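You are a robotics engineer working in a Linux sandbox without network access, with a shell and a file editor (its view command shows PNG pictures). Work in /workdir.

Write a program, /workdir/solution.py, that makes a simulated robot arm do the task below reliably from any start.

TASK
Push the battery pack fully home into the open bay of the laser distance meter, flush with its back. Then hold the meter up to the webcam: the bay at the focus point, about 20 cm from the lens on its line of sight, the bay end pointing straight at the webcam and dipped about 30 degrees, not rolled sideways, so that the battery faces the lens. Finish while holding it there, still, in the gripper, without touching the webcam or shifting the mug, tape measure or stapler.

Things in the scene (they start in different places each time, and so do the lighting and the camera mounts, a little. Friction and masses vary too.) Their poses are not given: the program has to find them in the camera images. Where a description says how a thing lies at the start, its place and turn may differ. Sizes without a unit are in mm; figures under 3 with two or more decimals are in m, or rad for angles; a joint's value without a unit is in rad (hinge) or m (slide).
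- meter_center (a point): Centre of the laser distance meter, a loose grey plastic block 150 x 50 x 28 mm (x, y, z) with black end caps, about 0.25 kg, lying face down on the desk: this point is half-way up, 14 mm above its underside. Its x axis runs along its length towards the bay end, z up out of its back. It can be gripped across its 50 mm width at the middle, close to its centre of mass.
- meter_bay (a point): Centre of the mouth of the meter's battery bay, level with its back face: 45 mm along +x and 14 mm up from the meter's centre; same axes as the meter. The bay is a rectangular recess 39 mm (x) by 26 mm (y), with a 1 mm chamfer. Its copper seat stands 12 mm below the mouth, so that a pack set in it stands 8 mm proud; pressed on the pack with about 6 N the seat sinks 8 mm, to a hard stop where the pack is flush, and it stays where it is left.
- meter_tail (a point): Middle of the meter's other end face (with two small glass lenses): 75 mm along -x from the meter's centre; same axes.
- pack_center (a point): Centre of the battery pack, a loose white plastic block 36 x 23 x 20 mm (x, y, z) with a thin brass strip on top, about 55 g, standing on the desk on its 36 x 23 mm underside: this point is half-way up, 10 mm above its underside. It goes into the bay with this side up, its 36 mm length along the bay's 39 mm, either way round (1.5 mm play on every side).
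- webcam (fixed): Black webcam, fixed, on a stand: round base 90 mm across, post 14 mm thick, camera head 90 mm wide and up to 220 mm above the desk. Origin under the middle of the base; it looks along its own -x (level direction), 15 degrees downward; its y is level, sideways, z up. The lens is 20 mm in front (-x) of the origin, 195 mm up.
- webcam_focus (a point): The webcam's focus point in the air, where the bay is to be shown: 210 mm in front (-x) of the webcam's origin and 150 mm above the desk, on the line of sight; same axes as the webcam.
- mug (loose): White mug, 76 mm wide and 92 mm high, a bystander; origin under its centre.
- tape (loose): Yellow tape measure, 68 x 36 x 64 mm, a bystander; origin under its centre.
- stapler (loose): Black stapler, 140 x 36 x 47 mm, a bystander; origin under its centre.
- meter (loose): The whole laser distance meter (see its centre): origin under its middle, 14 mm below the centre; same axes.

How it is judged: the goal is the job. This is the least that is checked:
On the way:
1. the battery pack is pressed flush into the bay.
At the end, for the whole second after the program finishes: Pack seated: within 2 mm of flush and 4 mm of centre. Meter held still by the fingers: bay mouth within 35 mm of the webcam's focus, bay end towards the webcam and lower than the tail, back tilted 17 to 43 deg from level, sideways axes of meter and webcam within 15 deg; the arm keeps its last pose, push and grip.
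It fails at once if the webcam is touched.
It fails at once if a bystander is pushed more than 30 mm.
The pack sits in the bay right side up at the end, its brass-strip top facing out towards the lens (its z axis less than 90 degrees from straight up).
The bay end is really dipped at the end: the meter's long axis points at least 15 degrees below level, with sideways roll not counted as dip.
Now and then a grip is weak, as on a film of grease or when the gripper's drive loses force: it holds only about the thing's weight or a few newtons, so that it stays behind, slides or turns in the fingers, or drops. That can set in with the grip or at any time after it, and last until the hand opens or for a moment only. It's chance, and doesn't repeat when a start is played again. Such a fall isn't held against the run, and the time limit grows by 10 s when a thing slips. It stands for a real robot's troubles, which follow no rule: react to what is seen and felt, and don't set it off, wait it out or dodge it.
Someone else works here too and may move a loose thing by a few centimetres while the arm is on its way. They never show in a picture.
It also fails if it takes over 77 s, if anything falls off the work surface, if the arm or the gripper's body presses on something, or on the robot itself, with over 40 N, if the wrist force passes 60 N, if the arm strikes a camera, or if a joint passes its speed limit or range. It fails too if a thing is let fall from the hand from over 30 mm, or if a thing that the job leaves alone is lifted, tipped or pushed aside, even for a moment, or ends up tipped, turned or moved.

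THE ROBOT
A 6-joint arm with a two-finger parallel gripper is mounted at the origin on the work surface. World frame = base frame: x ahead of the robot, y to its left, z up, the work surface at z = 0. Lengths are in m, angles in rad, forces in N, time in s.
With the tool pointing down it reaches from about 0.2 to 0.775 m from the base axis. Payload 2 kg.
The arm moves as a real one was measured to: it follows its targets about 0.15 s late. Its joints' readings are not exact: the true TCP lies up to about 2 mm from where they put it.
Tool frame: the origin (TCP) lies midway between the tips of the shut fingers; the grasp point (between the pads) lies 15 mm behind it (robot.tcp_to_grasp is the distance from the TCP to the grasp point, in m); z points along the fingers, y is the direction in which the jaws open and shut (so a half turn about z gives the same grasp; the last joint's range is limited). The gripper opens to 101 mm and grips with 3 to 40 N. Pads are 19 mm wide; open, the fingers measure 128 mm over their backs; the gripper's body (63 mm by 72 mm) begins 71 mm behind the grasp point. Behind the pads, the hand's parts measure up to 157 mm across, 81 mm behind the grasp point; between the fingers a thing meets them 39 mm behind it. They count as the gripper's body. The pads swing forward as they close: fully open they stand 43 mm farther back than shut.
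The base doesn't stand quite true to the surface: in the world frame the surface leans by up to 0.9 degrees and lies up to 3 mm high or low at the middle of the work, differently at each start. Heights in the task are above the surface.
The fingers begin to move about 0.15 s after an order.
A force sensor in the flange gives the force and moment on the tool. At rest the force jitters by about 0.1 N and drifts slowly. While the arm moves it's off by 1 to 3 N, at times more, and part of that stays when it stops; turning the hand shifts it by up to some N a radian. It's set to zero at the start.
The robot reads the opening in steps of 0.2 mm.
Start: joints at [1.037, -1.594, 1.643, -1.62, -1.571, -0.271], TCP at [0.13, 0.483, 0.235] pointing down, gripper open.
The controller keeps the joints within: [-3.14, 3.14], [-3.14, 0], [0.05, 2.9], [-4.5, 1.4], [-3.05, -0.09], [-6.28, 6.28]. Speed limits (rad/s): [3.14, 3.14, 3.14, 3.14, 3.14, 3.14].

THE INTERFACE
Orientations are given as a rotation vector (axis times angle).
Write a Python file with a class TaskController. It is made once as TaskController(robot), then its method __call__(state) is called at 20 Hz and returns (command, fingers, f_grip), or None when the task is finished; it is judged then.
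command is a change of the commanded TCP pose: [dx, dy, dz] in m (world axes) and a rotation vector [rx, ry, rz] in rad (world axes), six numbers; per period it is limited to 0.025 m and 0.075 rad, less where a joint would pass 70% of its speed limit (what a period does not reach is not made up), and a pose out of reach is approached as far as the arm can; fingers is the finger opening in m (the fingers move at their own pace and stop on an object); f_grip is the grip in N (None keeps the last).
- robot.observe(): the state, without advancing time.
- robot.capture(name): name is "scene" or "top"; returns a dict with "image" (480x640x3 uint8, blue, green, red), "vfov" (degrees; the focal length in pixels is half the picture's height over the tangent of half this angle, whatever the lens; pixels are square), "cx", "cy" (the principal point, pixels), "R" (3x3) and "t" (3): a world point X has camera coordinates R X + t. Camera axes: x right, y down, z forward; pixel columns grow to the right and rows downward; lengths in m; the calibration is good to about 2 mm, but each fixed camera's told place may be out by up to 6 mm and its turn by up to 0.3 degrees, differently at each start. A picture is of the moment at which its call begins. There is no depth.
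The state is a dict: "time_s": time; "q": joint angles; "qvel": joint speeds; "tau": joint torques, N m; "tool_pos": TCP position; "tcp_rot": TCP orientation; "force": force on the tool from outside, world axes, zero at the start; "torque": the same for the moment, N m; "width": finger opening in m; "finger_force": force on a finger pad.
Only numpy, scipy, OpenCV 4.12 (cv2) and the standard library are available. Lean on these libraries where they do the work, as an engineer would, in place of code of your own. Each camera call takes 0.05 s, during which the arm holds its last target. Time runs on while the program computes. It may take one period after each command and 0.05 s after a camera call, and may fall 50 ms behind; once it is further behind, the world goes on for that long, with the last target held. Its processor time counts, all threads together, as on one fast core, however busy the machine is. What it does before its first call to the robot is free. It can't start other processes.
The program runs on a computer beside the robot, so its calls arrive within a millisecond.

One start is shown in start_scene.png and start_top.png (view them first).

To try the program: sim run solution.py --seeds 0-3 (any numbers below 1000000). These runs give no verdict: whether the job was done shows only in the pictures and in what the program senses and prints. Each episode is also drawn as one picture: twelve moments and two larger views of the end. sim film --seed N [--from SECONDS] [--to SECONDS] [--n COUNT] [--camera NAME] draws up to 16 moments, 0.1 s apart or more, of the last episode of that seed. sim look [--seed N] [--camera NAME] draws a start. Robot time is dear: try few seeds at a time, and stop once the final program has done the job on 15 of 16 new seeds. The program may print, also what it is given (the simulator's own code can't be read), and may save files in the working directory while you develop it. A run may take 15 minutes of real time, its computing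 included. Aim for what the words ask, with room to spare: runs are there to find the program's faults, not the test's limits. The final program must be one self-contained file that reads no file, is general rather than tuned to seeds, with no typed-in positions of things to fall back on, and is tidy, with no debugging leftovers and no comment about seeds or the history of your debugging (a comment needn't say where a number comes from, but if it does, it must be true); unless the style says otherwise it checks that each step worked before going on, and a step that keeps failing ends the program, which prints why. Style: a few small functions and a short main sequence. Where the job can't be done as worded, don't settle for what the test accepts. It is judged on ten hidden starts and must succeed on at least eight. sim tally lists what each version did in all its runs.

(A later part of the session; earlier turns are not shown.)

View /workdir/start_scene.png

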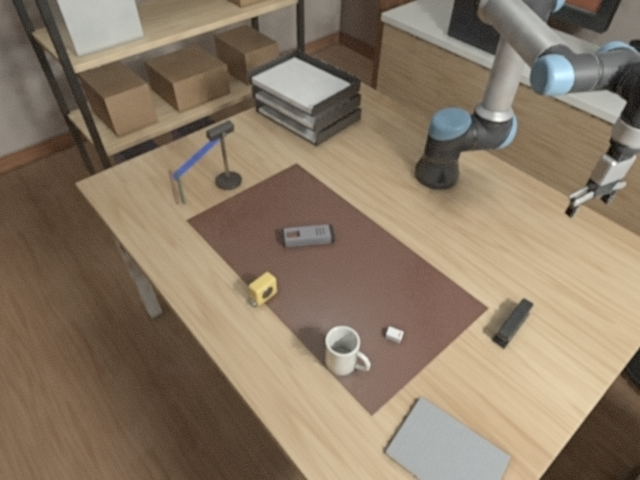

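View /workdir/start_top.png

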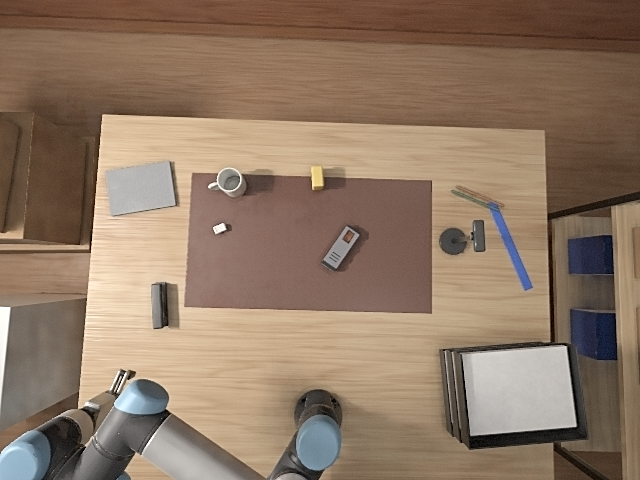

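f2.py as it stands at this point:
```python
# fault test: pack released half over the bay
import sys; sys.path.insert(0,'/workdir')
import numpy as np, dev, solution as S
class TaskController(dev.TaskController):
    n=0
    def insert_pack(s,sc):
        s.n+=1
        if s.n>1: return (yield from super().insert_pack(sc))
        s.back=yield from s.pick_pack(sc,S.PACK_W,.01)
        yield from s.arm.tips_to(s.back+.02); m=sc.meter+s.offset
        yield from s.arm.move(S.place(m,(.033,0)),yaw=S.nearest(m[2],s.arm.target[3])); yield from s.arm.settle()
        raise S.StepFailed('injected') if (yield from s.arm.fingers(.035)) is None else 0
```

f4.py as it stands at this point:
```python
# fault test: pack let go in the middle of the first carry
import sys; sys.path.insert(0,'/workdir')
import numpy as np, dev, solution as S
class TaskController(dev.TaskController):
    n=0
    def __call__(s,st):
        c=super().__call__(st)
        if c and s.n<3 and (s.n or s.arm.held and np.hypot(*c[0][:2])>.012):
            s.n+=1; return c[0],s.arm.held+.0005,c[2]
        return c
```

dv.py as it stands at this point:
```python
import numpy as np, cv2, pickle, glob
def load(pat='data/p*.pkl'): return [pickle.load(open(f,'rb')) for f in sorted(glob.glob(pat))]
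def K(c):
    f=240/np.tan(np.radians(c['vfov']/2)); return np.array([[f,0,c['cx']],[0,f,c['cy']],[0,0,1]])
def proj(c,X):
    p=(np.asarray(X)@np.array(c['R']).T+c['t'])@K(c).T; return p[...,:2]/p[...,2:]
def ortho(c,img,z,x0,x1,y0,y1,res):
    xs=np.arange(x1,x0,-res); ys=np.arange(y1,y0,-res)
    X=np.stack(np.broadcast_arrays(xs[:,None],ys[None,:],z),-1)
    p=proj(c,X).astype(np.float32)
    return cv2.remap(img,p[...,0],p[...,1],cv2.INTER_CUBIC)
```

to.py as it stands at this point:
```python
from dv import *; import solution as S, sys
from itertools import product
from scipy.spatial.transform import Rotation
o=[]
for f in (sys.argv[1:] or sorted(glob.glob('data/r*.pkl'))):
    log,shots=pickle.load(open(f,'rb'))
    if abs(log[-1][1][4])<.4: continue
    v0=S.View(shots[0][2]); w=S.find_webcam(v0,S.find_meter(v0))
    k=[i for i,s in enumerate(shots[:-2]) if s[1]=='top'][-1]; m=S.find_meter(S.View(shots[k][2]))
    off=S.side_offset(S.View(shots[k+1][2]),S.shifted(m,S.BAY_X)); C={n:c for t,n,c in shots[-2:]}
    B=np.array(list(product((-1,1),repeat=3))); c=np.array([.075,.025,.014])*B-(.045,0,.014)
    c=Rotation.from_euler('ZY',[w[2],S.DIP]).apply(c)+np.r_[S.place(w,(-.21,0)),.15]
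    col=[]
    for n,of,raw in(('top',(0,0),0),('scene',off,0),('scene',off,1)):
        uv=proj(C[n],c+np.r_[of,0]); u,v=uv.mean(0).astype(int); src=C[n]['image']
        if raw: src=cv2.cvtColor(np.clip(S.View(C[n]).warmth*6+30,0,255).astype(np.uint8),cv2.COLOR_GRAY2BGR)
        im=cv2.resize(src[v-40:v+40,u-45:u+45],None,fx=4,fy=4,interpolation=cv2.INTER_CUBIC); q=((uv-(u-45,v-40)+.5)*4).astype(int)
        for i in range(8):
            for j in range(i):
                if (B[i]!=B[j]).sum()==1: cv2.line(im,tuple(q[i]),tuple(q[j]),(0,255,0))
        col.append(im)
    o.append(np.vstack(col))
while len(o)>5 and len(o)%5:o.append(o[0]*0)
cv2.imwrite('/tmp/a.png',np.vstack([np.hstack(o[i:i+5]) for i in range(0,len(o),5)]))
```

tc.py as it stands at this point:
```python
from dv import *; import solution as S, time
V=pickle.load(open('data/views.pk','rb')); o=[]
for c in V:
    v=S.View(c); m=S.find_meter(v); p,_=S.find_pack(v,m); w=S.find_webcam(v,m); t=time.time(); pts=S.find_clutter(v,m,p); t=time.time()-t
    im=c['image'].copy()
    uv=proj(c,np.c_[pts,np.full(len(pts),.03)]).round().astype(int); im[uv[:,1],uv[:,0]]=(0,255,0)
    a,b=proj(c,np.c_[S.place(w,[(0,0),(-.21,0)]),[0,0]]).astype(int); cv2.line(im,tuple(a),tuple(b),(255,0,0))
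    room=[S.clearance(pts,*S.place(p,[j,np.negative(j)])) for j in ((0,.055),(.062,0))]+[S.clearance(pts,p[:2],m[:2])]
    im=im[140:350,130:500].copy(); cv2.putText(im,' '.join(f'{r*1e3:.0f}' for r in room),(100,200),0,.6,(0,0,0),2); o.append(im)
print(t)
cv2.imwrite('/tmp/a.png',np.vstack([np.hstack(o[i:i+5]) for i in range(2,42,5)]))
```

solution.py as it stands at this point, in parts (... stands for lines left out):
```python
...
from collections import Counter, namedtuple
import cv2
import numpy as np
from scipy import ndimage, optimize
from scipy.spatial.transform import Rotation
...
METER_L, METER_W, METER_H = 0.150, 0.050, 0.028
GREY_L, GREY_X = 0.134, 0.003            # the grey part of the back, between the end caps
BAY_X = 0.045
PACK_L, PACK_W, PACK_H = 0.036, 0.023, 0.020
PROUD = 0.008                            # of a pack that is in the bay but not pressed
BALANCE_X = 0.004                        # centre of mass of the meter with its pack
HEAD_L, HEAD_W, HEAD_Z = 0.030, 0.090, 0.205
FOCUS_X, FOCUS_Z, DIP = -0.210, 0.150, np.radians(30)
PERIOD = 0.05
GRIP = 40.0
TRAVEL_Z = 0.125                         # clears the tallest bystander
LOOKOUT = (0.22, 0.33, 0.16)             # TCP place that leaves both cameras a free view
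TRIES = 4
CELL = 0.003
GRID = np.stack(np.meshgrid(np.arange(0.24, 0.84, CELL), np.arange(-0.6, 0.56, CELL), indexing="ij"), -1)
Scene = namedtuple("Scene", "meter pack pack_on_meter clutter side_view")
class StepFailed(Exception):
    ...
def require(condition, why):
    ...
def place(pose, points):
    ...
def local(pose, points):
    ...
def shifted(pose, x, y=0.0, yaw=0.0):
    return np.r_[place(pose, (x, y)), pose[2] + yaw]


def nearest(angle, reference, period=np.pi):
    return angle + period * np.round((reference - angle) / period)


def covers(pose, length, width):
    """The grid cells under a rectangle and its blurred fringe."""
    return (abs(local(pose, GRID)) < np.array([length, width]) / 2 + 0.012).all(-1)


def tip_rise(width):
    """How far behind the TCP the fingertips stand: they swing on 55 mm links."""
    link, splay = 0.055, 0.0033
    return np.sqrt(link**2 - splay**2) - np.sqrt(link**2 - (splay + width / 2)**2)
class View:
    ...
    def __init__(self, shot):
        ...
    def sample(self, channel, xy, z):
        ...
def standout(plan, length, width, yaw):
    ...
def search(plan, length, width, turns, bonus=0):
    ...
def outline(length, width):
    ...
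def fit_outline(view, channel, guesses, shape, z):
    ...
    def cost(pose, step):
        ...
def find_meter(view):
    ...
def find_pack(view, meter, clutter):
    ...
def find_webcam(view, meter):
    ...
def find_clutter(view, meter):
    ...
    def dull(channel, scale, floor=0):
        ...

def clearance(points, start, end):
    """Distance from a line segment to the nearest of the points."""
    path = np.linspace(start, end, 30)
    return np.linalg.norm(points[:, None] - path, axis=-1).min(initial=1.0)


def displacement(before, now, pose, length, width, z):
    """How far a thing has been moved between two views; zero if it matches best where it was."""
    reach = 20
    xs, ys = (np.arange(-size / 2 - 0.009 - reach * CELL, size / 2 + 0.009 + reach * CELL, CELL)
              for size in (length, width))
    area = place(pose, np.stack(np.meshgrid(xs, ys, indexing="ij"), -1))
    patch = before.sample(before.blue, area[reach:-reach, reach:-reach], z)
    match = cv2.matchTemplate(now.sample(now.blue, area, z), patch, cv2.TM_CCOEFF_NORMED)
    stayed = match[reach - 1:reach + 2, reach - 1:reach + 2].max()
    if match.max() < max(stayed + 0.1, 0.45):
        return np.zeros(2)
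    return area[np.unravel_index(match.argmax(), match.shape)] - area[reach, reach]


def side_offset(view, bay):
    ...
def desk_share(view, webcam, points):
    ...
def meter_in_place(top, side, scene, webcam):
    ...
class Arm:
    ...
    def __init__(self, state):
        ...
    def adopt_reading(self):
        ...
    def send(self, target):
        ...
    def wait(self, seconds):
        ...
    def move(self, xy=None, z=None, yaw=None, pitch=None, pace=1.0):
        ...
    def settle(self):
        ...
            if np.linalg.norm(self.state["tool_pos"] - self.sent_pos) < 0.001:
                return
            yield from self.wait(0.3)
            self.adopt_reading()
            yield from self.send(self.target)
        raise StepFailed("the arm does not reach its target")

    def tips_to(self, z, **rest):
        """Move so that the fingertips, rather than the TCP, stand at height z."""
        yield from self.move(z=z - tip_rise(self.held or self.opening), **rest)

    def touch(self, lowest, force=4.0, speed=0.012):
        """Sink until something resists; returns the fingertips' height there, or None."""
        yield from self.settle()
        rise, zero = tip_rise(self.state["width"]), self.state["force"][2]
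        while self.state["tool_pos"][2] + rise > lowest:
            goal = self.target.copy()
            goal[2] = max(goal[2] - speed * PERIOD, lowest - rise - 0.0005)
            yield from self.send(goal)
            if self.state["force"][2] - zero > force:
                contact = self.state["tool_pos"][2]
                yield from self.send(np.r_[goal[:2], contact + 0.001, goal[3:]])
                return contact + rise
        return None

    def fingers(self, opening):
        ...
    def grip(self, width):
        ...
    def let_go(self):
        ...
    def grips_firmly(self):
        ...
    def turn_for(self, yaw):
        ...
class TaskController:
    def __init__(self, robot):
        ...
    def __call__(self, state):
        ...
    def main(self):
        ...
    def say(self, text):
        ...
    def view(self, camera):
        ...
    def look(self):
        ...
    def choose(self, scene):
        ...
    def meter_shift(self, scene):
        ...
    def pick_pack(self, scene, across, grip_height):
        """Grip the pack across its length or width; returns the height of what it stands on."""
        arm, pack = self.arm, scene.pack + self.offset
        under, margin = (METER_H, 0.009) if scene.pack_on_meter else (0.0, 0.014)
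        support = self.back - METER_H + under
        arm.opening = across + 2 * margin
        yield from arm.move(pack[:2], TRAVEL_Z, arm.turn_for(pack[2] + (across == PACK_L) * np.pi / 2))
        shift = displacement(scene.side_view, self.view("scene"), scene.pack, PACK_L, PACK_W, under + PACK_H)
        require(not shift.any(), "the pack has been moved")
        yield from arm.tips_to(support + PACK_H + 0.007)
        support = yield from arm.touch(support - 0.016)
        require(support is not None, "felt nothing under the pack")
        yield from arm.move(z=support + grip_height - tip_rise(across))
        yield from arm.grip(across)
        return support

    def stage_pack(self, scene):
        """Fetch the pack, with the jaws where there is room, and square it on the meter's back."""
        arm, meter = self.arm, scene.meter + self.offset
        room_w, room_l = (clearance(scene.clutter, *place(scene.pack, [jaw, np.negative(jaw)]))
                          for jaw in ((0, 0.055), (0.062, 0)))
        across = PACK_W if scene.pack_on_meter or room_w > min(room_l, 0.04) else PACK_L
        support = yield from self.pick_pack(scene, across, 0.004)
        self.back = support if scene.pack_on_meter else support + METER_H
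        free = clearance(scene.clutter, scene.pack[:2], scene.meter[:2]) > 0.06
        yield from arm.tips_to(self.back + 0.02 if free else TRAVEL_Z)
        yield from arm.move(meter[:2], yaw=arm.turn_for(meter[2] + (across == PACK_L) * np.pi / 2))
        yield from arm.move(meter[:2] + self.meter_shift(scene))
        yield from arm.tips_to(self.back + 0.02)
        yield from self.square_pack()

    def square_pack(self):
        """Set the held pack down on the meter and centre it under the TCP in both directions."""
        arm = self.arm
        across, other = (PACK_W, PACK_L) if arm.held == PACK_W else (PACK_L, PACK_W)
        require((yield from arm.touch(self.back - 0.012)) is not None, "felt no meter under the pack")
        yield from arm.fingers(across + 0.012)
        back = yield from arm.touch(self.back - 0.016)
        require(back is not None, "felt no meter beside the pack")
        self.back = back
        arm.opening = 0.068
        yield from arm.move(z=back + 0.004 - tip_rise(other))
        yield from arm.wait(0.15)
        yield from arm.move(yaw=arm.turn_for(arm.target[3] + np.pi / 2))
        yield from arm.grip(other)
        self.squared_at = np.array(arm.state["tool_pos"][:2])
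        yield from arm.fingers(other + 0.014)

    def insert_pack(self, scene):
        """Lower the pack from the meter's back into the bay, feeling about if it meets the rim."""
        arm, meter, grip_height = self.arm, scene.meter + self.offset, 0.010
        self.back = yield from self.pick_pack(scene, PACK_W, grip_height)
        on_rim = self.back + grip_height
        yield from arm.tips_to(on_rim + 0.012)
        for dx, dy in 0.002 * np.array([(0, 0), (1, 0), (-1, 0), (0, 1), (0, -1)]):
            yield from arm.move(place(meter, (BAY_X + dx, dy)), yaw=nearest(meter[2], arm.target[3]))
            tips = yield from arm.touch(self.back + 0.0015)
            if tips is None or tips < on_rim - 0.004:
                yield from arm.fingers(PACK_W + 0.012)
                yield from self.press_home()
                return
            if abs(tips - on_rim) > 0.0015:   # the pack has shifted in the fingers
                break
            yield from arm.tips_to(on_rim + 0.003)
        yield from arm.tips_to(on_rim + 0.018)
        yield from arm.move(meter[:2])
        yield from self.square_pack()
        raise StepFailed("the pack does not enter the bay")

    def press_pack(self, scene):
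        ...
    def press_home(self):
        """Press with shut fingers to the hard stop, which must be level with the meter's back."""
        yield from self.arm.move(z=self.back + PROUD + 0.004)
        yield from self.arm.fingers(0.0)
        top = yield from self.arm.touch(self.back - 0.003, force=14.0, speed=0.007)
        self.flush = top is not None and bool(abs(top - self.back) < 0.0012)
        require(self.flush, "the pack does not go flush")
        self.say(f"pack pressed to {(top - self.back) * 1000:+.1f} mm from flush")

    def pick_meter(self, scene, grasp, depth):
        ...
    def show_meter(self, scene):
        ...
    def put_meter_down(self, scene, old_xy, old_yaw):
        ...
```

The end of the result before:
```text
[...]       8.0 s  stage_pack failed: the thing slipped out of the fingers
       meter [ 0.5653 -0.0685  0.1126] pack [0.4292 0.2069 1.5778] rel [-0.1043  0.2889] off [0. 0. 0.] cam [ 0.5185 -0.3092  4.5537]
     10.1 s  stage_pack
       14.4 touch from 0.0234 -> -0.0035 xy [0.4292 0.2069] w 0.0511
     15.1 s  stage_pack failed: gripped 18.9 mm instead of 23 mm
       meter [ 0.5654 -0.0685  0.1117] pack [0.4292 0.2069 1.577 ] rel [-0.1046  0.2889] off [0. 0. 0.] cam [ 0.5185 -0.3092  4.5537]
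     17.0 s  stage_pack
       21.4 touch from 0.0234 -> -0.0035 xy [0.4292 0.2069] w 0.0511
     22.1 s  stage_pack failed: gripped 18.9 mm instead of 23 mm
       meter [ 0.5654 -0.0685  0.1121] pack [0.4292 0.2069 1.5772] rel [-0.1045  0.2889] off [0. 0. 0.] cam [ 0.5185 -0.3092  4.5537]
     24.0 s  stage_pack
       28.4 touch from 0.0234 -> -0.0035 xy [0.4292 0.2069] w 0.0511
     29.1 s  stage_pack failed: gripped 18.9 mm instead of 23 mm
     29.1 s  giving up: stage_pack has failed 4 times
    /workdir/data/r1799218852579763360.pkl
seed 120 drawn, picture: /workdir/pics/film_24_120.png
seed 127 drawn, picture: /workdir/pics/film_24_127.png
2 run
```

```bash
cd /workdir; python3 - <<'E'
s=open('solution.py').read()
def rep(a,b):
    global s
    assert s.count(a)==1,a
    s=s.replace(a,b)
a=s.index("    def stage_pack"); b=s.index("    def square_pack")
s=s[:a]+'''    def stage_pack(self, scene):
        """Bring the pack from wherever it is to the middle of the meter's back, and square it."""
        arm, meter = self.arm, scene.meter + self.offset
        if scene.pack_on_meter:
            x, y = local(scene.meter, scene.pack[:2])
            if x > 0.025 and abs(y) < 0.01:   # tilted into the bay: its outline misleads
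                scene = scene._replace(pack=shifted(scene.meter, x))
            self.back = yield from self.pick_pack(scene, PACK_W, 0.004)
            yield from arm.tips_to(self.back + 0.03)
            yield from arm.move(meter[:2], yaw=arm.turn_for(meter[2]))
        else:
            self.back = METER_H + (yield from self.pick_pack(scene, roomier_side(scene), 0.004))
            yield from self.carry_pack(scene, meter)
        yield from self.square_pack()

    def carry_pack(self, scene, meter):
        """To just above the meter; close over the desk if the way is free, as a fall would tumble it."""
        arm = self.arm
        yaw = arm.turn_for(meter[2] + (arm.held == PACK_L) * np.pi / 2)
        path = np.linspace(arm.target[:2], meter[:2], 50)
        short_of_meter = path[gap_to(meter, METER_L, METER_W, path) > 0.05]
        if clearance(scene.clutter, scene.pack[:2], scene.meter[:2]) < 0.06:
            yield from arm.move(z=TRAVEL_Z)
        else:
            if len(short_of_meter):
                yield from arm.tips_to(self.back - METER_H + 0.015)
                yield from arm.move(short_of_meter[-1], yaw=yaw)
            yield from arm.tips_to(self.back + 0.02)
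        yield from arm.move(meter[:2], yaw=yaw)
        yield from arm.move(meter[:2] + self.meter_shift(scene))
        yield from arm.tips_to(self.back + 0.02)

'''+s[b:]
rep('''def covers(pose, length, width):
    """The grid cells under a rectangle and its blurred fringe."""
    return (abs(local(pose, GRID)) < np.array([length, width]) / 2 + 0.012).all(-1)
''','''def gap_to(pose, length, width, points):
    """Distance of points from a rectangle."""
    return np.linalg.norm(np.maximum(abs(local(pose, points)) - (length / 2, width / 2), 0), axis=-1)


def covers(pose, length, width):
    """The grid cells under a rectangle and its blurred fringe."""
    return gap_to(pose, length, width, GRID) < 0.014
''')
rep('''def displacement(''','''def roomier_side(scene):
    """The pack's size across which to grip it: its width, unless that crowds a neighbour."""
    others = np.r_[scene.clutter, GRID[gap_to(scene.meter, METER_L, METER_W, GRID) == 0]]
    room_w, room_l = (clearance(others, *place(scene.pack, [jaw, np.negative(jaw)]))
                      for jaw in ((0, 0.055), (0.062, 0)))
    return PACK_W if room_w >= min(room_l, 0.04) else PACK_L


def displacement(''')
rep("arm.tips_to(support + PACK_H + 0.007)","arm.tips_to(max(support + PACK_H, self.back) + 0.007)")
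rep("arm.tips_to(on_rim + 0.012)","arm.tips_to(on_rim + 0.005)")
rep("arm.tips_to(on_rim + 0.018)","arm.tips_to(on_rim + 0.016)")
open('solution.py','w').write(s)
E
sed -i 's/s.back+.02)/s.back+.015)/' f2.py
sim run f2.py --seeds 101 > o2 & sim run f4.py --seeds 120,127 > o3; wait; cat o2 o3
```

```text
seed 101: ran (70.49 s, 0.54 s of it while the program computed)
  peaks (forces smoothed over 0.04 s; joint_speed as a share of its limit): {'wrist_N': 16.21, 'joint_speed': 0.54}
  printed:
       meter [ 0.643  -0.0219  4.5992] pack [0.4247 0.3675 2.7866] rel [-0.3623 -0.2609] off [0. 0. 0.] cam [ 0.5997 -0.3127  4.7987]
      0.8 s  stage_pack
       7.5 touch from 0.0350 -> -0.0065 xy [0.4247 0.3675] w 0.0511
       12.3 touch from 0.0413 -> 0.031 xy [ 0.643  -0.0219] w 0.0215
       13.9 touch from 0.0343 -> 0.027 xy [ 0.643  -0.0219] w 0.035
       meter [ 0.6432 -0.022   4.5999] pack [ 0.643  -0.0209  1.4499] rel [-0.0011 -0.0003] off [ 0.0003 -0.0011  0.    ] cam [ 0.5997 -0.3127  4.7987]
     19.4 s  insert_pack
       25.2 touch from 0.0540 -> 0.027 xy [ 0.6432 -0.0219] w 0.041
     27.0 s  insert_pack failed: injected
       meter [ 0.6433 -0.022   4.598 ] pack [ 0.6406 -0.0622  1.4448] rel [0.0402 0.0019] off [ 0.0003 -0.0011  0.    ] cam [ 0.5997 -0.3127  4.7987]
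     29.6 s  stage_pack
       35.0 touch from 0.0540 -> 0.0271 xy [ 0.639 -0.063] w 0.041
       37.9 touch from 0.0569 -> 0.043 xy [ 0.6435 -0.0231] w 0.0213
       40.4 touch from 0.0463 -> 0.027 xy [ 0.6435 -0.0231] w 0.035
       meter [ 0.6436 -0.0221  4.6004] pack [ 0.6434 -0.0225  1.4302] rel [ 0.0004 -0.0001] off [ 0.0004 -0.0006  0.    ] cam [ 0.5997 -0.3127  4.7987]
     46.0 s  insert_pack
       51.7 touch from 0.0540 -> 0.027 xy [ 0.6438 -0.0231] w 0.041
       54.4 touch from 0.0417 -> None xy [ 0.6389 -0.0675] w 0.0211
       57.9 touch from 0.0390 -> 0.0268 xy [ 0.6389 -0.0675] w 0.0
     57.9 s  pack pressed to -0.2 mm from flush
       meter [ 0.6438 -0.0219  4.6004] pack [ 0.6383 -0.0667  1.4316] rel [ 0.0451 -0.0005] off [ 0.0004 -0.0006  0.    ] cam [ 0.5997 -0.3127  4.7987]
     60.5 s  show_meter
       66.4 touch from 0.0320 -> -0.0006 xy [ 0.6437 -0.0265] w 0.063
       share [0.35 0.22 0.15 0.16 0.2  0.16]
       share [0.07 0.3  0.08 0.   0.02 0.06]
       share [1.03]
       share [0.94]
     69.2 s  done: the meter is seen in place before the webcam
    /workdir/data/r1799219148643842876.pkl
seed 101 drawn, picture: /workdir/pics/film_25_101.png
1 run
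seed 120: ran (32.67 s, 0.33 s of it while the program computed)
  peaks (forces smoothed over 0.04 s; joint_speed as a share of its limit): {'wrist_N': 25.23, 'joint_speed': 0.45}
  printed:
       meter [ 0.5197 -0.1439  2.4471] pack [0.428  0.4151 1.1606] rel [ 0.4282 -0.3709] off [0. 0. 0.] cam [ 0.5408 -0.4583  4.7   ]
      0.8 s  stage_pack
       6.2 touch from 0.0350 -> -0.005 xy [0.428  0.4151] w 0.0512
      8.2 s  stage_pack failed: the thing slipped out of the fingers
       meter [ 0.5197 -0.1439  2.449 ] pack [0.4337 0.2597 2.8178] rel [ 0.3239 -0.2557] off [0. 0. 0.] cam [ 0.5408 -0.4583  4.7   ]
      9.7 s  stage_pack
       15.9 touch from 0.0300 -> -0.0037 xy [0.4337 0.2597] w 0.0512
     16.6 s  stage_pack failed: gripped 18.7 mm instead of 23 mm
       meter [ 0.5197 -0.1439  2.4478] pack [0.4314 0.2527 2.7732] rel [ 0.3215 -0.2485] off [0. 0. 0.] cam [ 0.5408 -0.4583  4.7   ]
     18.5 s  stage_pack
       23.3 touch from 0.0300 -> -0.0036 xy [0.4314 0.2527] w 0.0512
     24.0 s  stage_pack failed: gripped 18.7 mm instead of 23 mm
       meter [ 0.5197 -0.1439  2.4485] pack [0.4285 0.246  2.759 ] rel [ 0.3193 -0.2417] off [0. 0. 0.] cam [ 0.5408 -0.4583  4.7   ]
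     25.9 s  stage_pack
       30.7 touch from 0.0300 -> -0.0035 xy [0.4285 0.246 ] w 0.0512
     31.4 s  stage_pack failed: gripped 18.7 mm instead of 23 mm
     31.4 s  giving up: stage_pack has failed 4 times
    /workdir/data/r1799219091310335637.pkl
seed 127: ran (45.45 s, 0.25 s of it while the program computed)
  peaks (forces smoothed over 0.04 s; joint_speed as a share of its limit): {'wrist_N': 23.4, 'joint_speed': 0.58}
  printed:
       meter [ 0.5655 -0.0686  0.1126] pack [0.4019 0.3435 2.2183] rel [-0.1162  0.4279] off [0. 0. 0.] cam [ 0.5185 -0.3092  4.5537]
      0.8 s  stage_pack
       6.4 touch from 0.0350 -> -0.0035 xy [0.4019 0.3435] w 0.0511
       12.0 touch from 0.0444 -> 0.0323 xy [ 0.5655 -0.0686] w 0.0215
       13.8 touch from 0.0355 -> 0.0252 xy [ 0.5655 -0.0686] w 0.0352
       meter [ 0.5655 -0.0685  0.1114] pack [ 0.5661 -0.0647  0.0842] rel [0.0011 0.0037] off [-0.0004 -0.004   0.    ] cam [ 0.5185 -0.3092  4.5537]
     19.2 s  insert_pack
       24.9 touch from 0.0522 -> 0.0251 xy [ 0.5657 -0.0687] w 0.0411
       27.6 touch from 0.0398 -> None xy [ 0.6098 -0.0675] w 0.0211
       31.1 touch from 0.0371 -> 0.0254 xy [ 0.6098 -0.0675] w 0.0
     31.1 s  pack pressed to +0.3 mm from flush
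       meter [ 0.5659 -0.0687  0.1145] pack [ 0.6106 -0.0639  0.1668] rel [ 0.0449 -0.0004] off [-0.0004 -0.004   0.    ] cam [ 0.5185 -0.3092  4.5537]
     33.7 s  show_meter
       39.5 touch from 0.0301 -> -0.0029 xy [ 0.5695 -0.0722] w 0.0632
       share [0.36 0.27 0.24 0.27 0.28 0.24]
       share [0.12 0.27 0.14 0.11 0.15 0.2 ]
       share [0.86]
       share [0.87]
     44.1 s  done: the meter is seen in place before the webcam
    /workdir/data/r1799219128477576085.pkl
seed 120 drawn, picture: /workdir/pics/film_27_120.png
seed 127 drawn, picture: /workdir/pics/film_27_127.png
2 run
```

```bash
cd /workdir; python3 - <<'E'
s=open('solution.py').read()
def rep(a,b,n=1):
    global s
    assert s.count(a)==n,a
    s=s.replace(a,b)
a=s.index("        while self.state[\"tool_pos\"][2] + rise > lowest"); b=s.index("        return None\n\n    def fingers")
s=s[:a]+'''        xy, attitude = self.target[:2], self.target[3:]
        for z in [*np.arange(self.target[2], lowest - rise, -speed * PERIOD), *[lowest - rise] * 4]:
            yield from self.send(np.r_[xy, z, attitude])
            if self.state["force"][2] - zero > force:
                contact = self.state["tool_pos"][2]
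                yield from self.send(np.r_[xy, contact + 0.001, attitude])
                return contact + rise
'''+s[b:]
rep("arm.tips_to(self.back + 0.02)","arm.tips_to(self.back + 0.024)",2)
rep("< 0.0012)","< 0.0015)")
rep('''    def tips_to(self, z, **rest):''','''    def tips_to(self, z):''')
rep("tip_rise(self.held or self.opening), **rest)","tip_rise(self.held or self.opening))")
rep('''        self.say(f"pack pressed''','''        self.say(f"pack pressed''')
open('solution.py','w').write(s)
E
cat > tw.py <<'E'
from dv import *; import solution as S
from itertools import product
o=[];seen=set()
for f in sorted(glob.glob('data/r*.pkl')):
    log,shots=pickle.load(open(f,'rb'))
    if abs(log[-1][1][4])<.4: continue
    v0=S.View(shots[0][2]); w=S.find_webcam(v0,S.find_meter(v0))
    if round(w[0],2)+round(w[1],2)*1j in seen: continue
    seen.add(round(w[0],2)+round(w[1],2)*1j)
    k=[i for i,s in enumerate(shots[:-2]) if s[1]=='top'][-1]; m=S.find_meter(S.View(shots[k][2])); c=shots[k+1][2]
    off=S.side_offset(S.View(c),S.shifted(m,S.BAY_X)); w2=w+np.r_[off,0]
    a=np.linspace(0,6.3,30); L=[np.c_[S.place(w2,.045*np.c_[np.cos(a),np.sin(a)]),a*0+.008],np.c_[S.place(w2,[(0,-.045),(0,.045)]),[.2,.2]],np.c_[S.place(w2,[(0,0),(-.02,0),(-.06,0)]),[.2,.195,.184]]]
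    u,v=proj(c,np.r_[w2[:2],.1]).astype(int); im=cv2.resize(c['image'][v-48:v+48,u-36:u+36],None,fx=4,fy=4,interpolation=cv2.INTER_CUBIC)
    for l in L: cv2.polylines(im,[((proj(c,l)-(u-36,v-48)+.5)*4).astype(np.int32)],False,(0,255,0))
    o.append(im)
o=o[:12]
cv2.imwrite('/tmp/a.png',np.vstack([np.hstack(o[i:i+6]) for i in (0,6)]))
E
python3 tw.py; sed -n '225,500p' solution.py; awk 'length>120' solution.py
```

View /tmp/a.png

```text
    xs, ys = (np.arange(-size / 2 - 0.009 - reach * CELL, size / 2 + 0.009 + reach * CELL, CELL)
              for size in (length, width))
    area = place(pose, np.stack(np.meshgrid(xs, ys, indexing="ij"), -1))
    patch = before.sample(before.blue, area[reach:-reach, reach:-reach], z)
    match = cv2.matchTemplate(now.sample(now.blue, area, z), patch, cv2.TM_CCOEFF_NORMED)
    stayed = match[reach - 1:reach + 2, reach - 1:reach + 2].max()
    if match.max() < max(stayed + 0.1, 0.45):
        return np.zeros(2)
    return area[np.unravel_index(match.argmax(), match.shape)] - area[reach, reach]


def side_offset(view, bay):
    """What to add to the top camera's (x, y) to get the side camera's, from the pack flush in the bay."""
    steps = np.arange(-0.021, 0.022, 0.003)
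    guesses = [shifted(bay, x, y) for x in steps for y in steps]
    return fit_outline(view, view.blue, guesses, outline(PACK_L, PACK_W), METER_H)[0][:2] - bay[:2]


def desk_share(view, webcam, points):
    """How much of the desk's warmth shows at points given in the frame of a well shown meter."""
    points = Rotation.from_euler("ZY", [webcam[2], DIP]).apply(points - np.array([BAY_X, 0, METER_H / 2]))
    warmth = cv2.GaussianBlur(view.warmth, (0, 0), 0.7)
    seen = view.sample(warmth, points[:, :2] + place(webcam, (FOCUS_X, 0)), points[:, 2] + FOCUS_Z)
    return seen / np.median(view.sample(warmth, GRID[::8, ::8], 0))


def meter_in_place(top, side, scene, webcam):
    """Whether the meter hides the desk inside its intended outline, and not below its tail."""
    half = np.array([METER_L, METER_W, METER_H]) / 2
    inside = (half - 0.007) * [(x, y, z) for x, z in ((1, 1), (-1, 1), (-1, -1)) for y in (-1, 1)]
    below_tail = [(-half[0] - 0.004, 0, -half[2] - 0.010)]
    side_webcam = webcam + np.r_[side_offset(scene.side_view, shifted(scene.meter, BAY_X)), 0]
    gap = max(desk_share(top, webcam, inside).max(), desk_share(side, side_webcam, inside).max())
    was, now = (desk_share(view, side_webcam, below_tail)[0] for view in (scene.side_view, side))
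    return gap < 0.6 and (was < 0.7 or now > 0.35 * was)


# ---------------------------------------------------------------- arm

class Arm:
    """Motion primitives, as generators of one command per period.

    The target is (x, y, z, yaw, pitch) of the tool; pitch is about the jaw axis, 0 is down.
    """

    def __init__(self, state):
        self.state = state
        self.adopt_reading()
        self.target = np.r_[self.sent_pos, self.sent_rot.as_euler("ZYX")[0], 0.0]
        self.opening = state["width"]
        self.held = None    # width of the thing in the fingers
        self.wary = False   # whether a fading grip is to stop the move

    def adopt_reading(self):
        self.sent_pos, self.sent_rot = np.array(self.state["tool_pos"]), Rotation.from_rotvec(self.state["tcp_rot"])

    def send(self, target):
        rot = Rotation.from_euler("ZYX", [target[3], target[4], np.pi])
        command = np.r_[target[:3] - self.sent_pos, (rot * self.sent_rot.inv()).as_rotvec()]
        self.target, self.sent_pos, self.sent_rot = target, target[:3], rot
        yield command, self.opening, GRIP
        if self.held and self.state["width"] < self.held - 0.004:
            self.held = None
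            raise StepFailed("the thing slipped out of the fingers")
        require(not self.wary or self.grips_firmly(), "the grip has gone weak")

    def wait(self, seconds):
        for _ in range(round(seconds / PERIOD)):
            yield from self.send(self.target)

    def move(self, xy=None, z=None, yaw=None, pitch=None, pace=1.0):
        """Go smoothly to a new target; what is not given is kept."""
        start, goal = self.target, self.target.copy()
        for index, value in ((slice(2), xy), (2, z), (3, yaw), (4, pitch)):
            if value is not None:
                goal[index] = value
        way, turn = np.linalg.norm((goal - start)[:3]), np.linalg.norm((goal - start)[3:])
        seconds = max(way / 0.29, 1.5 * np.sqrt(way), turn / 0.9, (turn + way / 0.4) / 1.3) / pace
        for phase in np.linspace(0, np.pi, int(np.ceil(seconds / PERIOD)) + 1)[1:]:
            yield from self.send(start + (goal - start) * (1 - np.cos(phase)) / 2)

    def settle(self):
        """Let the arm catch up with its target, and make up what the controller left out."""
        for _ in range(3):
            yield from self.wait(0.3)
            if np.linalg.norm(self.state["tool_pos"] - self.sent_pos) < 0.001:
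                return
            yield from self.wait(0.3)
            self.adopt_reading()
            yield from self.send(self.target)
        raise StepFailed("the arm does not reach its target")

    def tips_to(self, z):
        """Move so that the fingertips, rather than the TCP, stand at height z."""
        yield from self.move(z=z - tip_rise(self.held or self.opening))

    def touch(self, lowest, force=4.0, speed=0.012):
        """Sink until something resists; returns the fingertips' height there, or None."""
        yield from self.settle()
        rise, zero = tip_rise(self.state["width"]), self.state["force"][2]
        xy, attitude = self.target[:2], self.target[3:]
        for z in [*np.arange(self.target[2], lowest - rise, -speed * PERIOD), *[lowest - rise] * 4]:
            yield from self.send(np.r_[xy, z, attitude])
            if self.state["force"][2] - zero > force:
                contact = self.state["tool_pos"][2]
                yield from self.send(np.r_[xy, contact + 0.001, attitude])
                return contact + rise
        return None

    def fingers(self, opening):
        """Set the opening and wait for the fingers to stop."""
        self.opening, self.held = opening, None
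        yield from self.wait(0.25)
        last = np.inf
        while abs(self.state["width"] - last) > 0.0003:
            last = self.state["width"]
            yield from self.wait(0.1)

    def grip(self, width):
        """Close on a thing of known width, taking hold anew if the grip is weak."""
        for _ in range(TRIES):
            yield from self.fingers(width - 0.007)
            require(-0.003 < self.state["width"] - width < 0.0015,   # the pads give a little
                    f"gripped {self.state['width'] * 1000:.1f} mm instead of {width * 1000:.0f} mm")
            if self.grips_firmly():
                self.held = width
                return
            print("The grip is weak; gripping again.")
            yield from self.fingers(width + 0.012)
        raise StepFailed("the grip stays weak")

    def let_go(self):
        """Open the fingers if they are stopped by something, after lowering what they carry."""
        if self.held:
            yield from self.touch(-0.01)
        if self.state["width"] > self.opening + 0.002:
            yield from self.fingers(self.state["width"] + 0.014)

    def grips_firmly(self):
        return self.state["finger_force"] > GRIP / 3

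    def turn_for(self, yaw):
        """Of the tool yaws that give the same grasp, a near one well inside the wrist's range."""
        return nearest(yaw, np.clip(0.8 * self.target[3], -1.3, 1.3))


# ---------------------------------------------------------------- task

class TaskController:
    def __init__(self, robot):
        self.robot = robot
        self.arm = Arm(robot.observe())
        self.webcam = None
        self.offset = np.zeros(3)   # to add to a pose seen from above to get the arm's
        self.calibrated = False
        self.squared_at = None      # where the pack has just been left, as the arm reads it
        self.back = METER_H         # height of the meter's back, as the arm reads it
        self.flush = None           # outcome of the last press on the pack as it now lies
        self.script = self.main()

    def __call__(self, state):
        self.arm.state = state
        return next(self.script, None)

    def main(self):
        """Look, do the step that the scene calls for, and repeat until the meter is shown."""
        failures = Counter()
        while True:
            step = self.look
            try:
                scene = yield from self.look()
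                step = self.choose(scene)
                self.say(step.__name__)
                yield from step(scene)
                if step == self.show_meter:
                    return self.say("done: the meter is seen in place before the webcam")
            except StepFailed as why:
                self.say(f"{step.__name__} failed: {why}")
                failures[step] += 1
                if failures[step] == TRIES:
                    return self.say(f"giving up: {step.__name__} has failed {TRIES} times")

    def say(self, text):
        print(f"{self.arm.state['time_s']:5.1f} s  {text}")

    def view(self, camera):
        return View(self.robot.capture(camera))

    def look(self):
        """Clear the view and find the things; a freshly squared pack calibrates the top camera."""
        arm = self.arm
        yield from arm.let_go()
        yield from arm.move(z=max(arm.target[2], TRAVEL_Z))
        yield from arm.move(LOOKOUT[:2], LOOKOUT[2], pitch=0)
        yield from arm.wait(0.1)
        top, side = self.view("top"), self.view("scene")
        meter = find_meter(top)
        clutter = find_clutter(top, meter)
        pack, on_meter = find_pack(top, meter, clutter)
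        if self.webcam is None:
            self.webcam = find_webcam(top, meter)
        if self.squared_at is not None:
            offset, self.squared_at = self.squared_at - pack[:2], None
            self.calibrated = on_meter and np.linalg.norm(offset) < 0.02
            self.offset = np.r_[offset, 0] * self.calibrated
        return Scene(meter, pack, on_meter, GRID[clutter & ~covers(pack, PACK_L, PACK_W)], side)

    def choose(self, scene):
        x, y = local(scene.meter, scene.pack[:2])
        askew = abs(nearest(scene.pack[2] - scene.meter[2], 0))
        in_bay = np.hypot(x - BAY_X, y) < (0.008 if self.flush else 0.004) and askew < 0.3
        if in_bay and self.flush:
            return self.show_meter
        if in_bay and self.flush is None and self.calibrated:
            return self.press_pack
        self.flush = None
        if self.calibrated and scene.pack_on_meter and x < 0.02:
            return self.insert_pack
        return self.stage_pack

    def meter_shift(self, scene):
        return displacement(scene.side_view, self.view("scene"), scene.meter, METER_L, METER_W, METER_H)

    def pick_pack(self, scene, across, grip_height):
        """Grip the pack across its length or width; returns the height of what it stands on."""
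        arm, pack = self.arm, scene.pack + self.offset
        under, margin = (METER_H, 0.009) if scene.pack_on_meter else (0.0, 0.014)
        support = self.back - METER_H + under
        arm.opening = across + 2 * margin
        yield from arm.move(pack[:2], TRAVEL_Z, arm.turn_for(pack[2] + (across == PACK_L) * np.pi / 2))
        shift = displacement(scene.side_view, self.view("scene"), scene.pack, PACK_L, PACK_W, under + PACK_H)
        require(not shift.any(), "the pack has been moved")
        yield from arm.tips_to(max(support + PACK_H, self.back) + 0.007)
        support = yield from arm.touch(support - 0.016)
        require(support is not None, "felt nothing under the pack")
        yield from arm.move(z=support + grip_height - tip_rise(across))
        yield from arm.grip(across)
        return support

    def stage_pack(self, scene):
        """Bring the pack from wherever it is to the middle of the meter's back, and square it."""
        arm, meter = self.arm, scene.meter + self.offset
        if scene.pack_on_meter:
            x, y = local(scene.meter, scene.pack[:2])
            if x > 0.025 and abs(y) < 0.01:   # tilted into the bay: its outline misleads
                scene = scene._replace(pack=shifted(scene.meter, x))
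            self.back = yield from self.pick_pack(scene, PACK_W, 0.004)
            yield from arm.tips_to(self.back + 0.03)
            yield from arm.move(meter[:2], yaw=arm.turn_for(meter[2]))
        else:
            self.back = METER_H + (yield from self.pick_pack(scene, roomier_side(scene), 0.004))
            yield from self.carry_pack(scene, meter)
        yield from self.square_pack()

    def carry_pack(self, scene, meter):
        """To just above the meter; close over the desk if the way is free, as a fall would tumble it."""
        arm = self.arm
        yaw = arm.turn_for(meter[2] + (arm.held == PACK_L) * np.pi / 2)
        path = np.linspace(arm.target[:2], meter[:2], 50)
        short_of_meter = path[gap_to(meter, METER_L, METER_W, path) > 0.05]
        if clearance(scene.clutter, scene.pack[:2], scene.meter[:2]) < 0.06:
            yield from arm.move(z=TRAVEL_Z)
        else:
            if len(short_of_meter):
                yield from arm.tips_to(self.back - METER_H + 0.015)
                yield from arm.move(short_of_meter[-1], yaw=yaw)
            yield from arm.tips_to(self.back + 0.024)
        yield from arm.move(meter[:2], yaw=yaw)
        yield from arm.move(meter[:2] + self.meter_shift(scene))
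        yield from arm.tips_to(self.back + 0.024)

    def square_pack(self):
        """Set the held pack down on the meter and centre it under the TCP in both directions."""
        arm = self.arm
        across, other = (PACK_W, PACK_L) if arm.held == PACK_W else (PACK_L, PACK_W)
        require((yield from arm.touch(self.back - 0.012)) is not None, "felt no meter under the pack")
```

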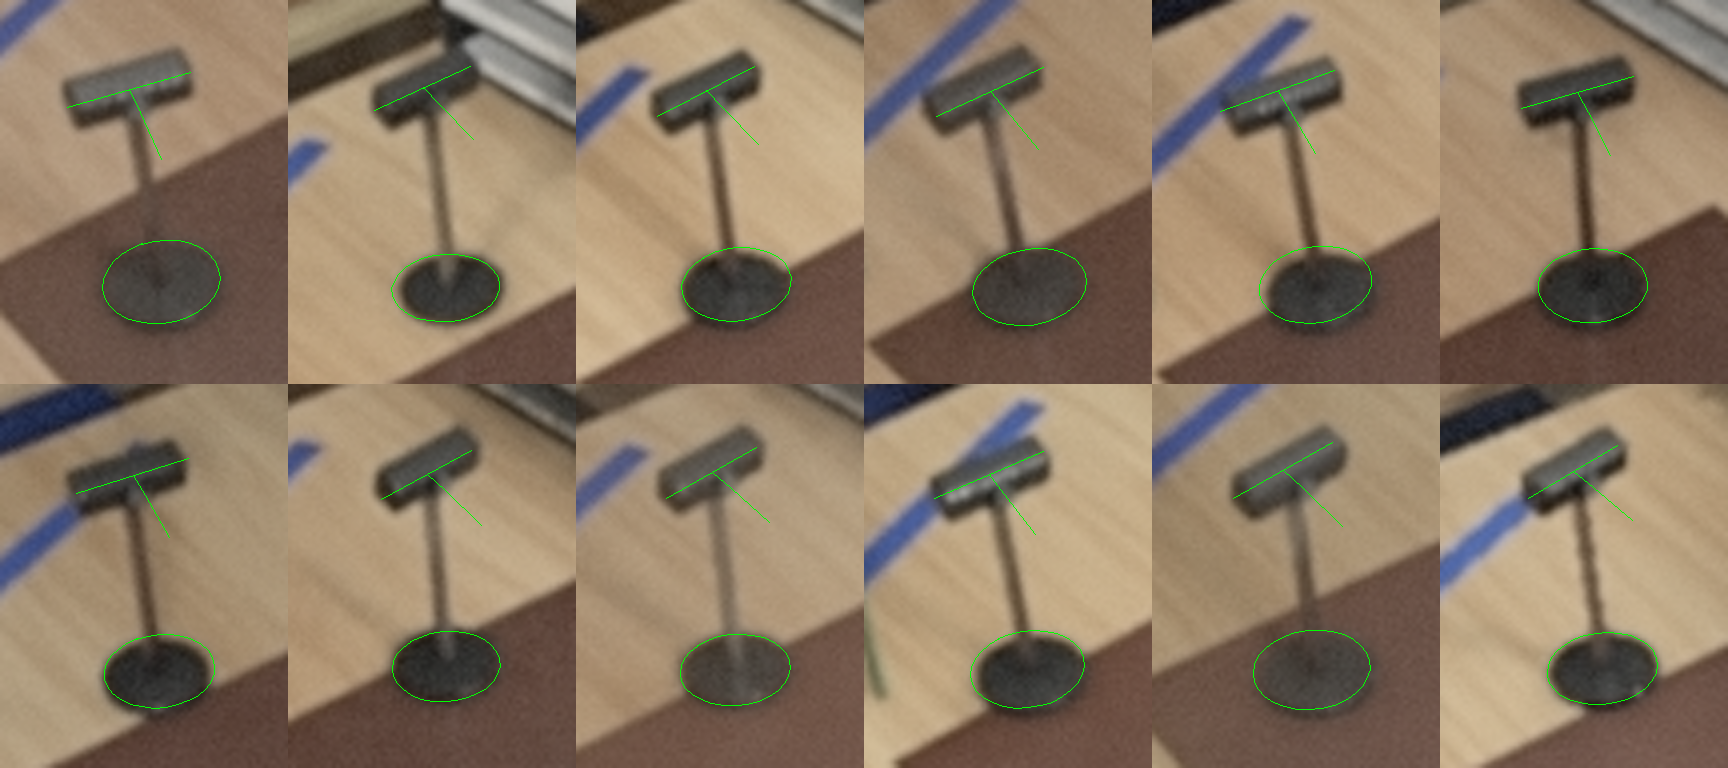

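```bash
cd /workdir; sim run solution.py --seeds 2001-2008
```

```text
seed 2001: ran (45.91 s, 0.36 s of it while the program computed)
  peaks (forces smoothed over 0.04 s; joint_speed as a share of its limit): {'wrist_N': 20.31, 'joint_speed': 0.54}
  printed:
      0.8 s  stage_pack
     18.9 s  insert_pack
     31.0 s  pack pressed to -0.7 mm from flush
     33.3 s  show_meter
     44.6 s  done: the meter is seen in place before the webcam
seed 2002: ran (50.73 s, 0.42 s of it while the program computed)
  peaks (forces smoothed over 0.04 s; joint_speed as a share of its limit): {'wrist_N': 27.3, 'joint_speed': 0.44}
  printed:
      0.8 s  stage_pack
     17.9 s  insert_pack
     24.6 s  insert_pack failed: the thing slipped out of the fingers
     26.4 s  insert_pack
     37.6 s  pack pressed to +0.4 mm from flush
     39.5 s  show_meter
     49.4 s  done: the meter is seen in place before the webcam
seed 2003: ran (44.22 s, 0.32 s of it while the program computed)
  peaks (forces smoothed over 0.04 s; joint_speed as a share of its limit): {'wrist_N': 30.08, 'joint_speed': 0.58}
  printed:
      0.8 s  stage_pack
     18.8 s  insert_pack
     30.2 s  pack pressed to -0.0 mm from flush
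     32.5 s  show_meter
     42.9 s  done: the meter is seen in place before the webcam
seed 2004: ran (58.36 s, 0.56 s of it while the program computed)
  peaks (forces smoothed over 0.04 s; joint_speed as a share of its limit): {'wrist_N': 27.01, 'joint_speed': 0.64}; upsets: ['pack was moved 35 mm at 1.6 s']
  printed:
      0.8 s  stage_pack
      2.2 s  stage_pack failed: the pack has been moved
      3.5 s  stage_pack
     12.0 s  stage_pack failed: the thing slipped out of the fingers
     14.2 s  stage_pack
     31.3 s  insert_pack
     43.1 s  pack pressed to +0.0 mm from flush
     45.2 s  show_meter
     57.1 s  done: the meter is seen in place before the webcam
seed 2005: ran (46.9 s, 0.45 s of it while the program computed)
  peaks (forces smoothed over 0.04 s; joint_speed as a share of its limit): {'wrist_N': 32.24, 'joint_speed': 0.53}; upsets: ['pack was moved 27 mm at 1.9 s']
  printed:
      0.8 s  stage_pack
      2.2 s  stage_pack failed: the pack has been moved
      3.5 s  stage_pack
     20.7 s  insert_pack
     32.4 s  pack pressed to +0.2 mm from flush
     34.2 s  show_meter
     45.6 s  done: the meter is seen in place before the webcam
seed 2006: ran (45.93 s, 0.43 s of it while the program computed)
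  peaks (forces smoothed over 0.04 s; joint_speed as a share of its limit): {'wrist_N': 19.11, 'joint_speed': 0.5}; upsets: ['pack was moved 24 mm at 1.5 s']
  printed:
      0.8 s  stage_pack
      2.0 s  stage_pack failed: the pack has been moved
      3.2 s  stage_pack
     21.2 s  insert_pack
     33.2 s  pack pressed to -0.3 mm from flush
     35.1 s  show_meter
     44.6 s  done: the meter is seen in place before the webcam
seed 2007: ran (45.67 s, 0.32 s of it while the program computed)
  peaks (forces smoothed over 0.04 s; joint_speed as a share of its limit): {'wrist_N': 26.0, 'joint_speed': 0.52}; upsets: ['pack was moved 34 mm at 1.5 s']
  printed:
      0.8 s  stage_pack
      2.3 s  stage_pack failed: the pack has been moved
      3.4 s  stage_pack
     21.3 s  insert_pack
     33.3 s  pack pressed to -0.4 mm from flush
     35.7 s  show_meter
     44.4 s  done: the meter is seen in place before the webcam
seed 2008: ran (45.63 s, 0.28 s of it while the program computed)
  peaks (forces smoothed over 0.04 s; joint_speed as a share of its limit): {'wrist_N': 17.31, 'joint_speed': 0.53}
  printed:
      0.8 s  stage_pack
     18.3 s  insert_pack
     30.5 s  pack pressed to -0.5 mm from flush
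     32.9 s  show_meter
     44.3 s  done: the meter is seen in place before the webcam
seed 2001 drawn, picture: /workdir/pics/film_35_2001.png
seed 2002 drawn, picture: /workdir/pics/film_35_2002.png
seed 2003 drawn, picture: /workdir/pics/film_35_2003.png
seed 2004 drawn, picture: /workdir/pics/film_35_2004.png
seed 2005 drawn, picture: /workdir/pics/film_35_2005.png
seed 2006 drawn, picture: /workdir/pics/film_35_2006.png
seed 2007 drawn, picture: /workdir/pics/film_35_2007.png
seed 2008 drawn, picture: /workdir/pics/film_35_2008.png
8 run
```

```bash
cd /workdir; cat > ends.py <<'E'
import cv2,numpy as np,glob,sys
o=[]
for s in range(int(sys.argv[1]),int(sys.argv[1])+8):
    a=cv2.imread(glob.glob(f'pics/film_*_{s}.png')[0]); first=cv2.resize(a[:225,:300],(600,450),interpolation=cv2.INTER_CUBIC)
    im=np.hstack([first[100:400,120:520],a[675:][100:400,720:1120],a[675:][100:400,130:500]]); im=cv2.resize(im,None,fx=.85,fy=.85,interpolation=cv2.INTER_AREA); cv2.putText(im,str(s),(5,20),0,.7,(0,255,255),2); o.append(im)
cv2.imwrite('/tmp/a.png',np.vstack([np.hstack(o[i:i+2]) for i in range(0,8,2)]))
E
python3 ends.py 2001
```

View /tmp/a.png

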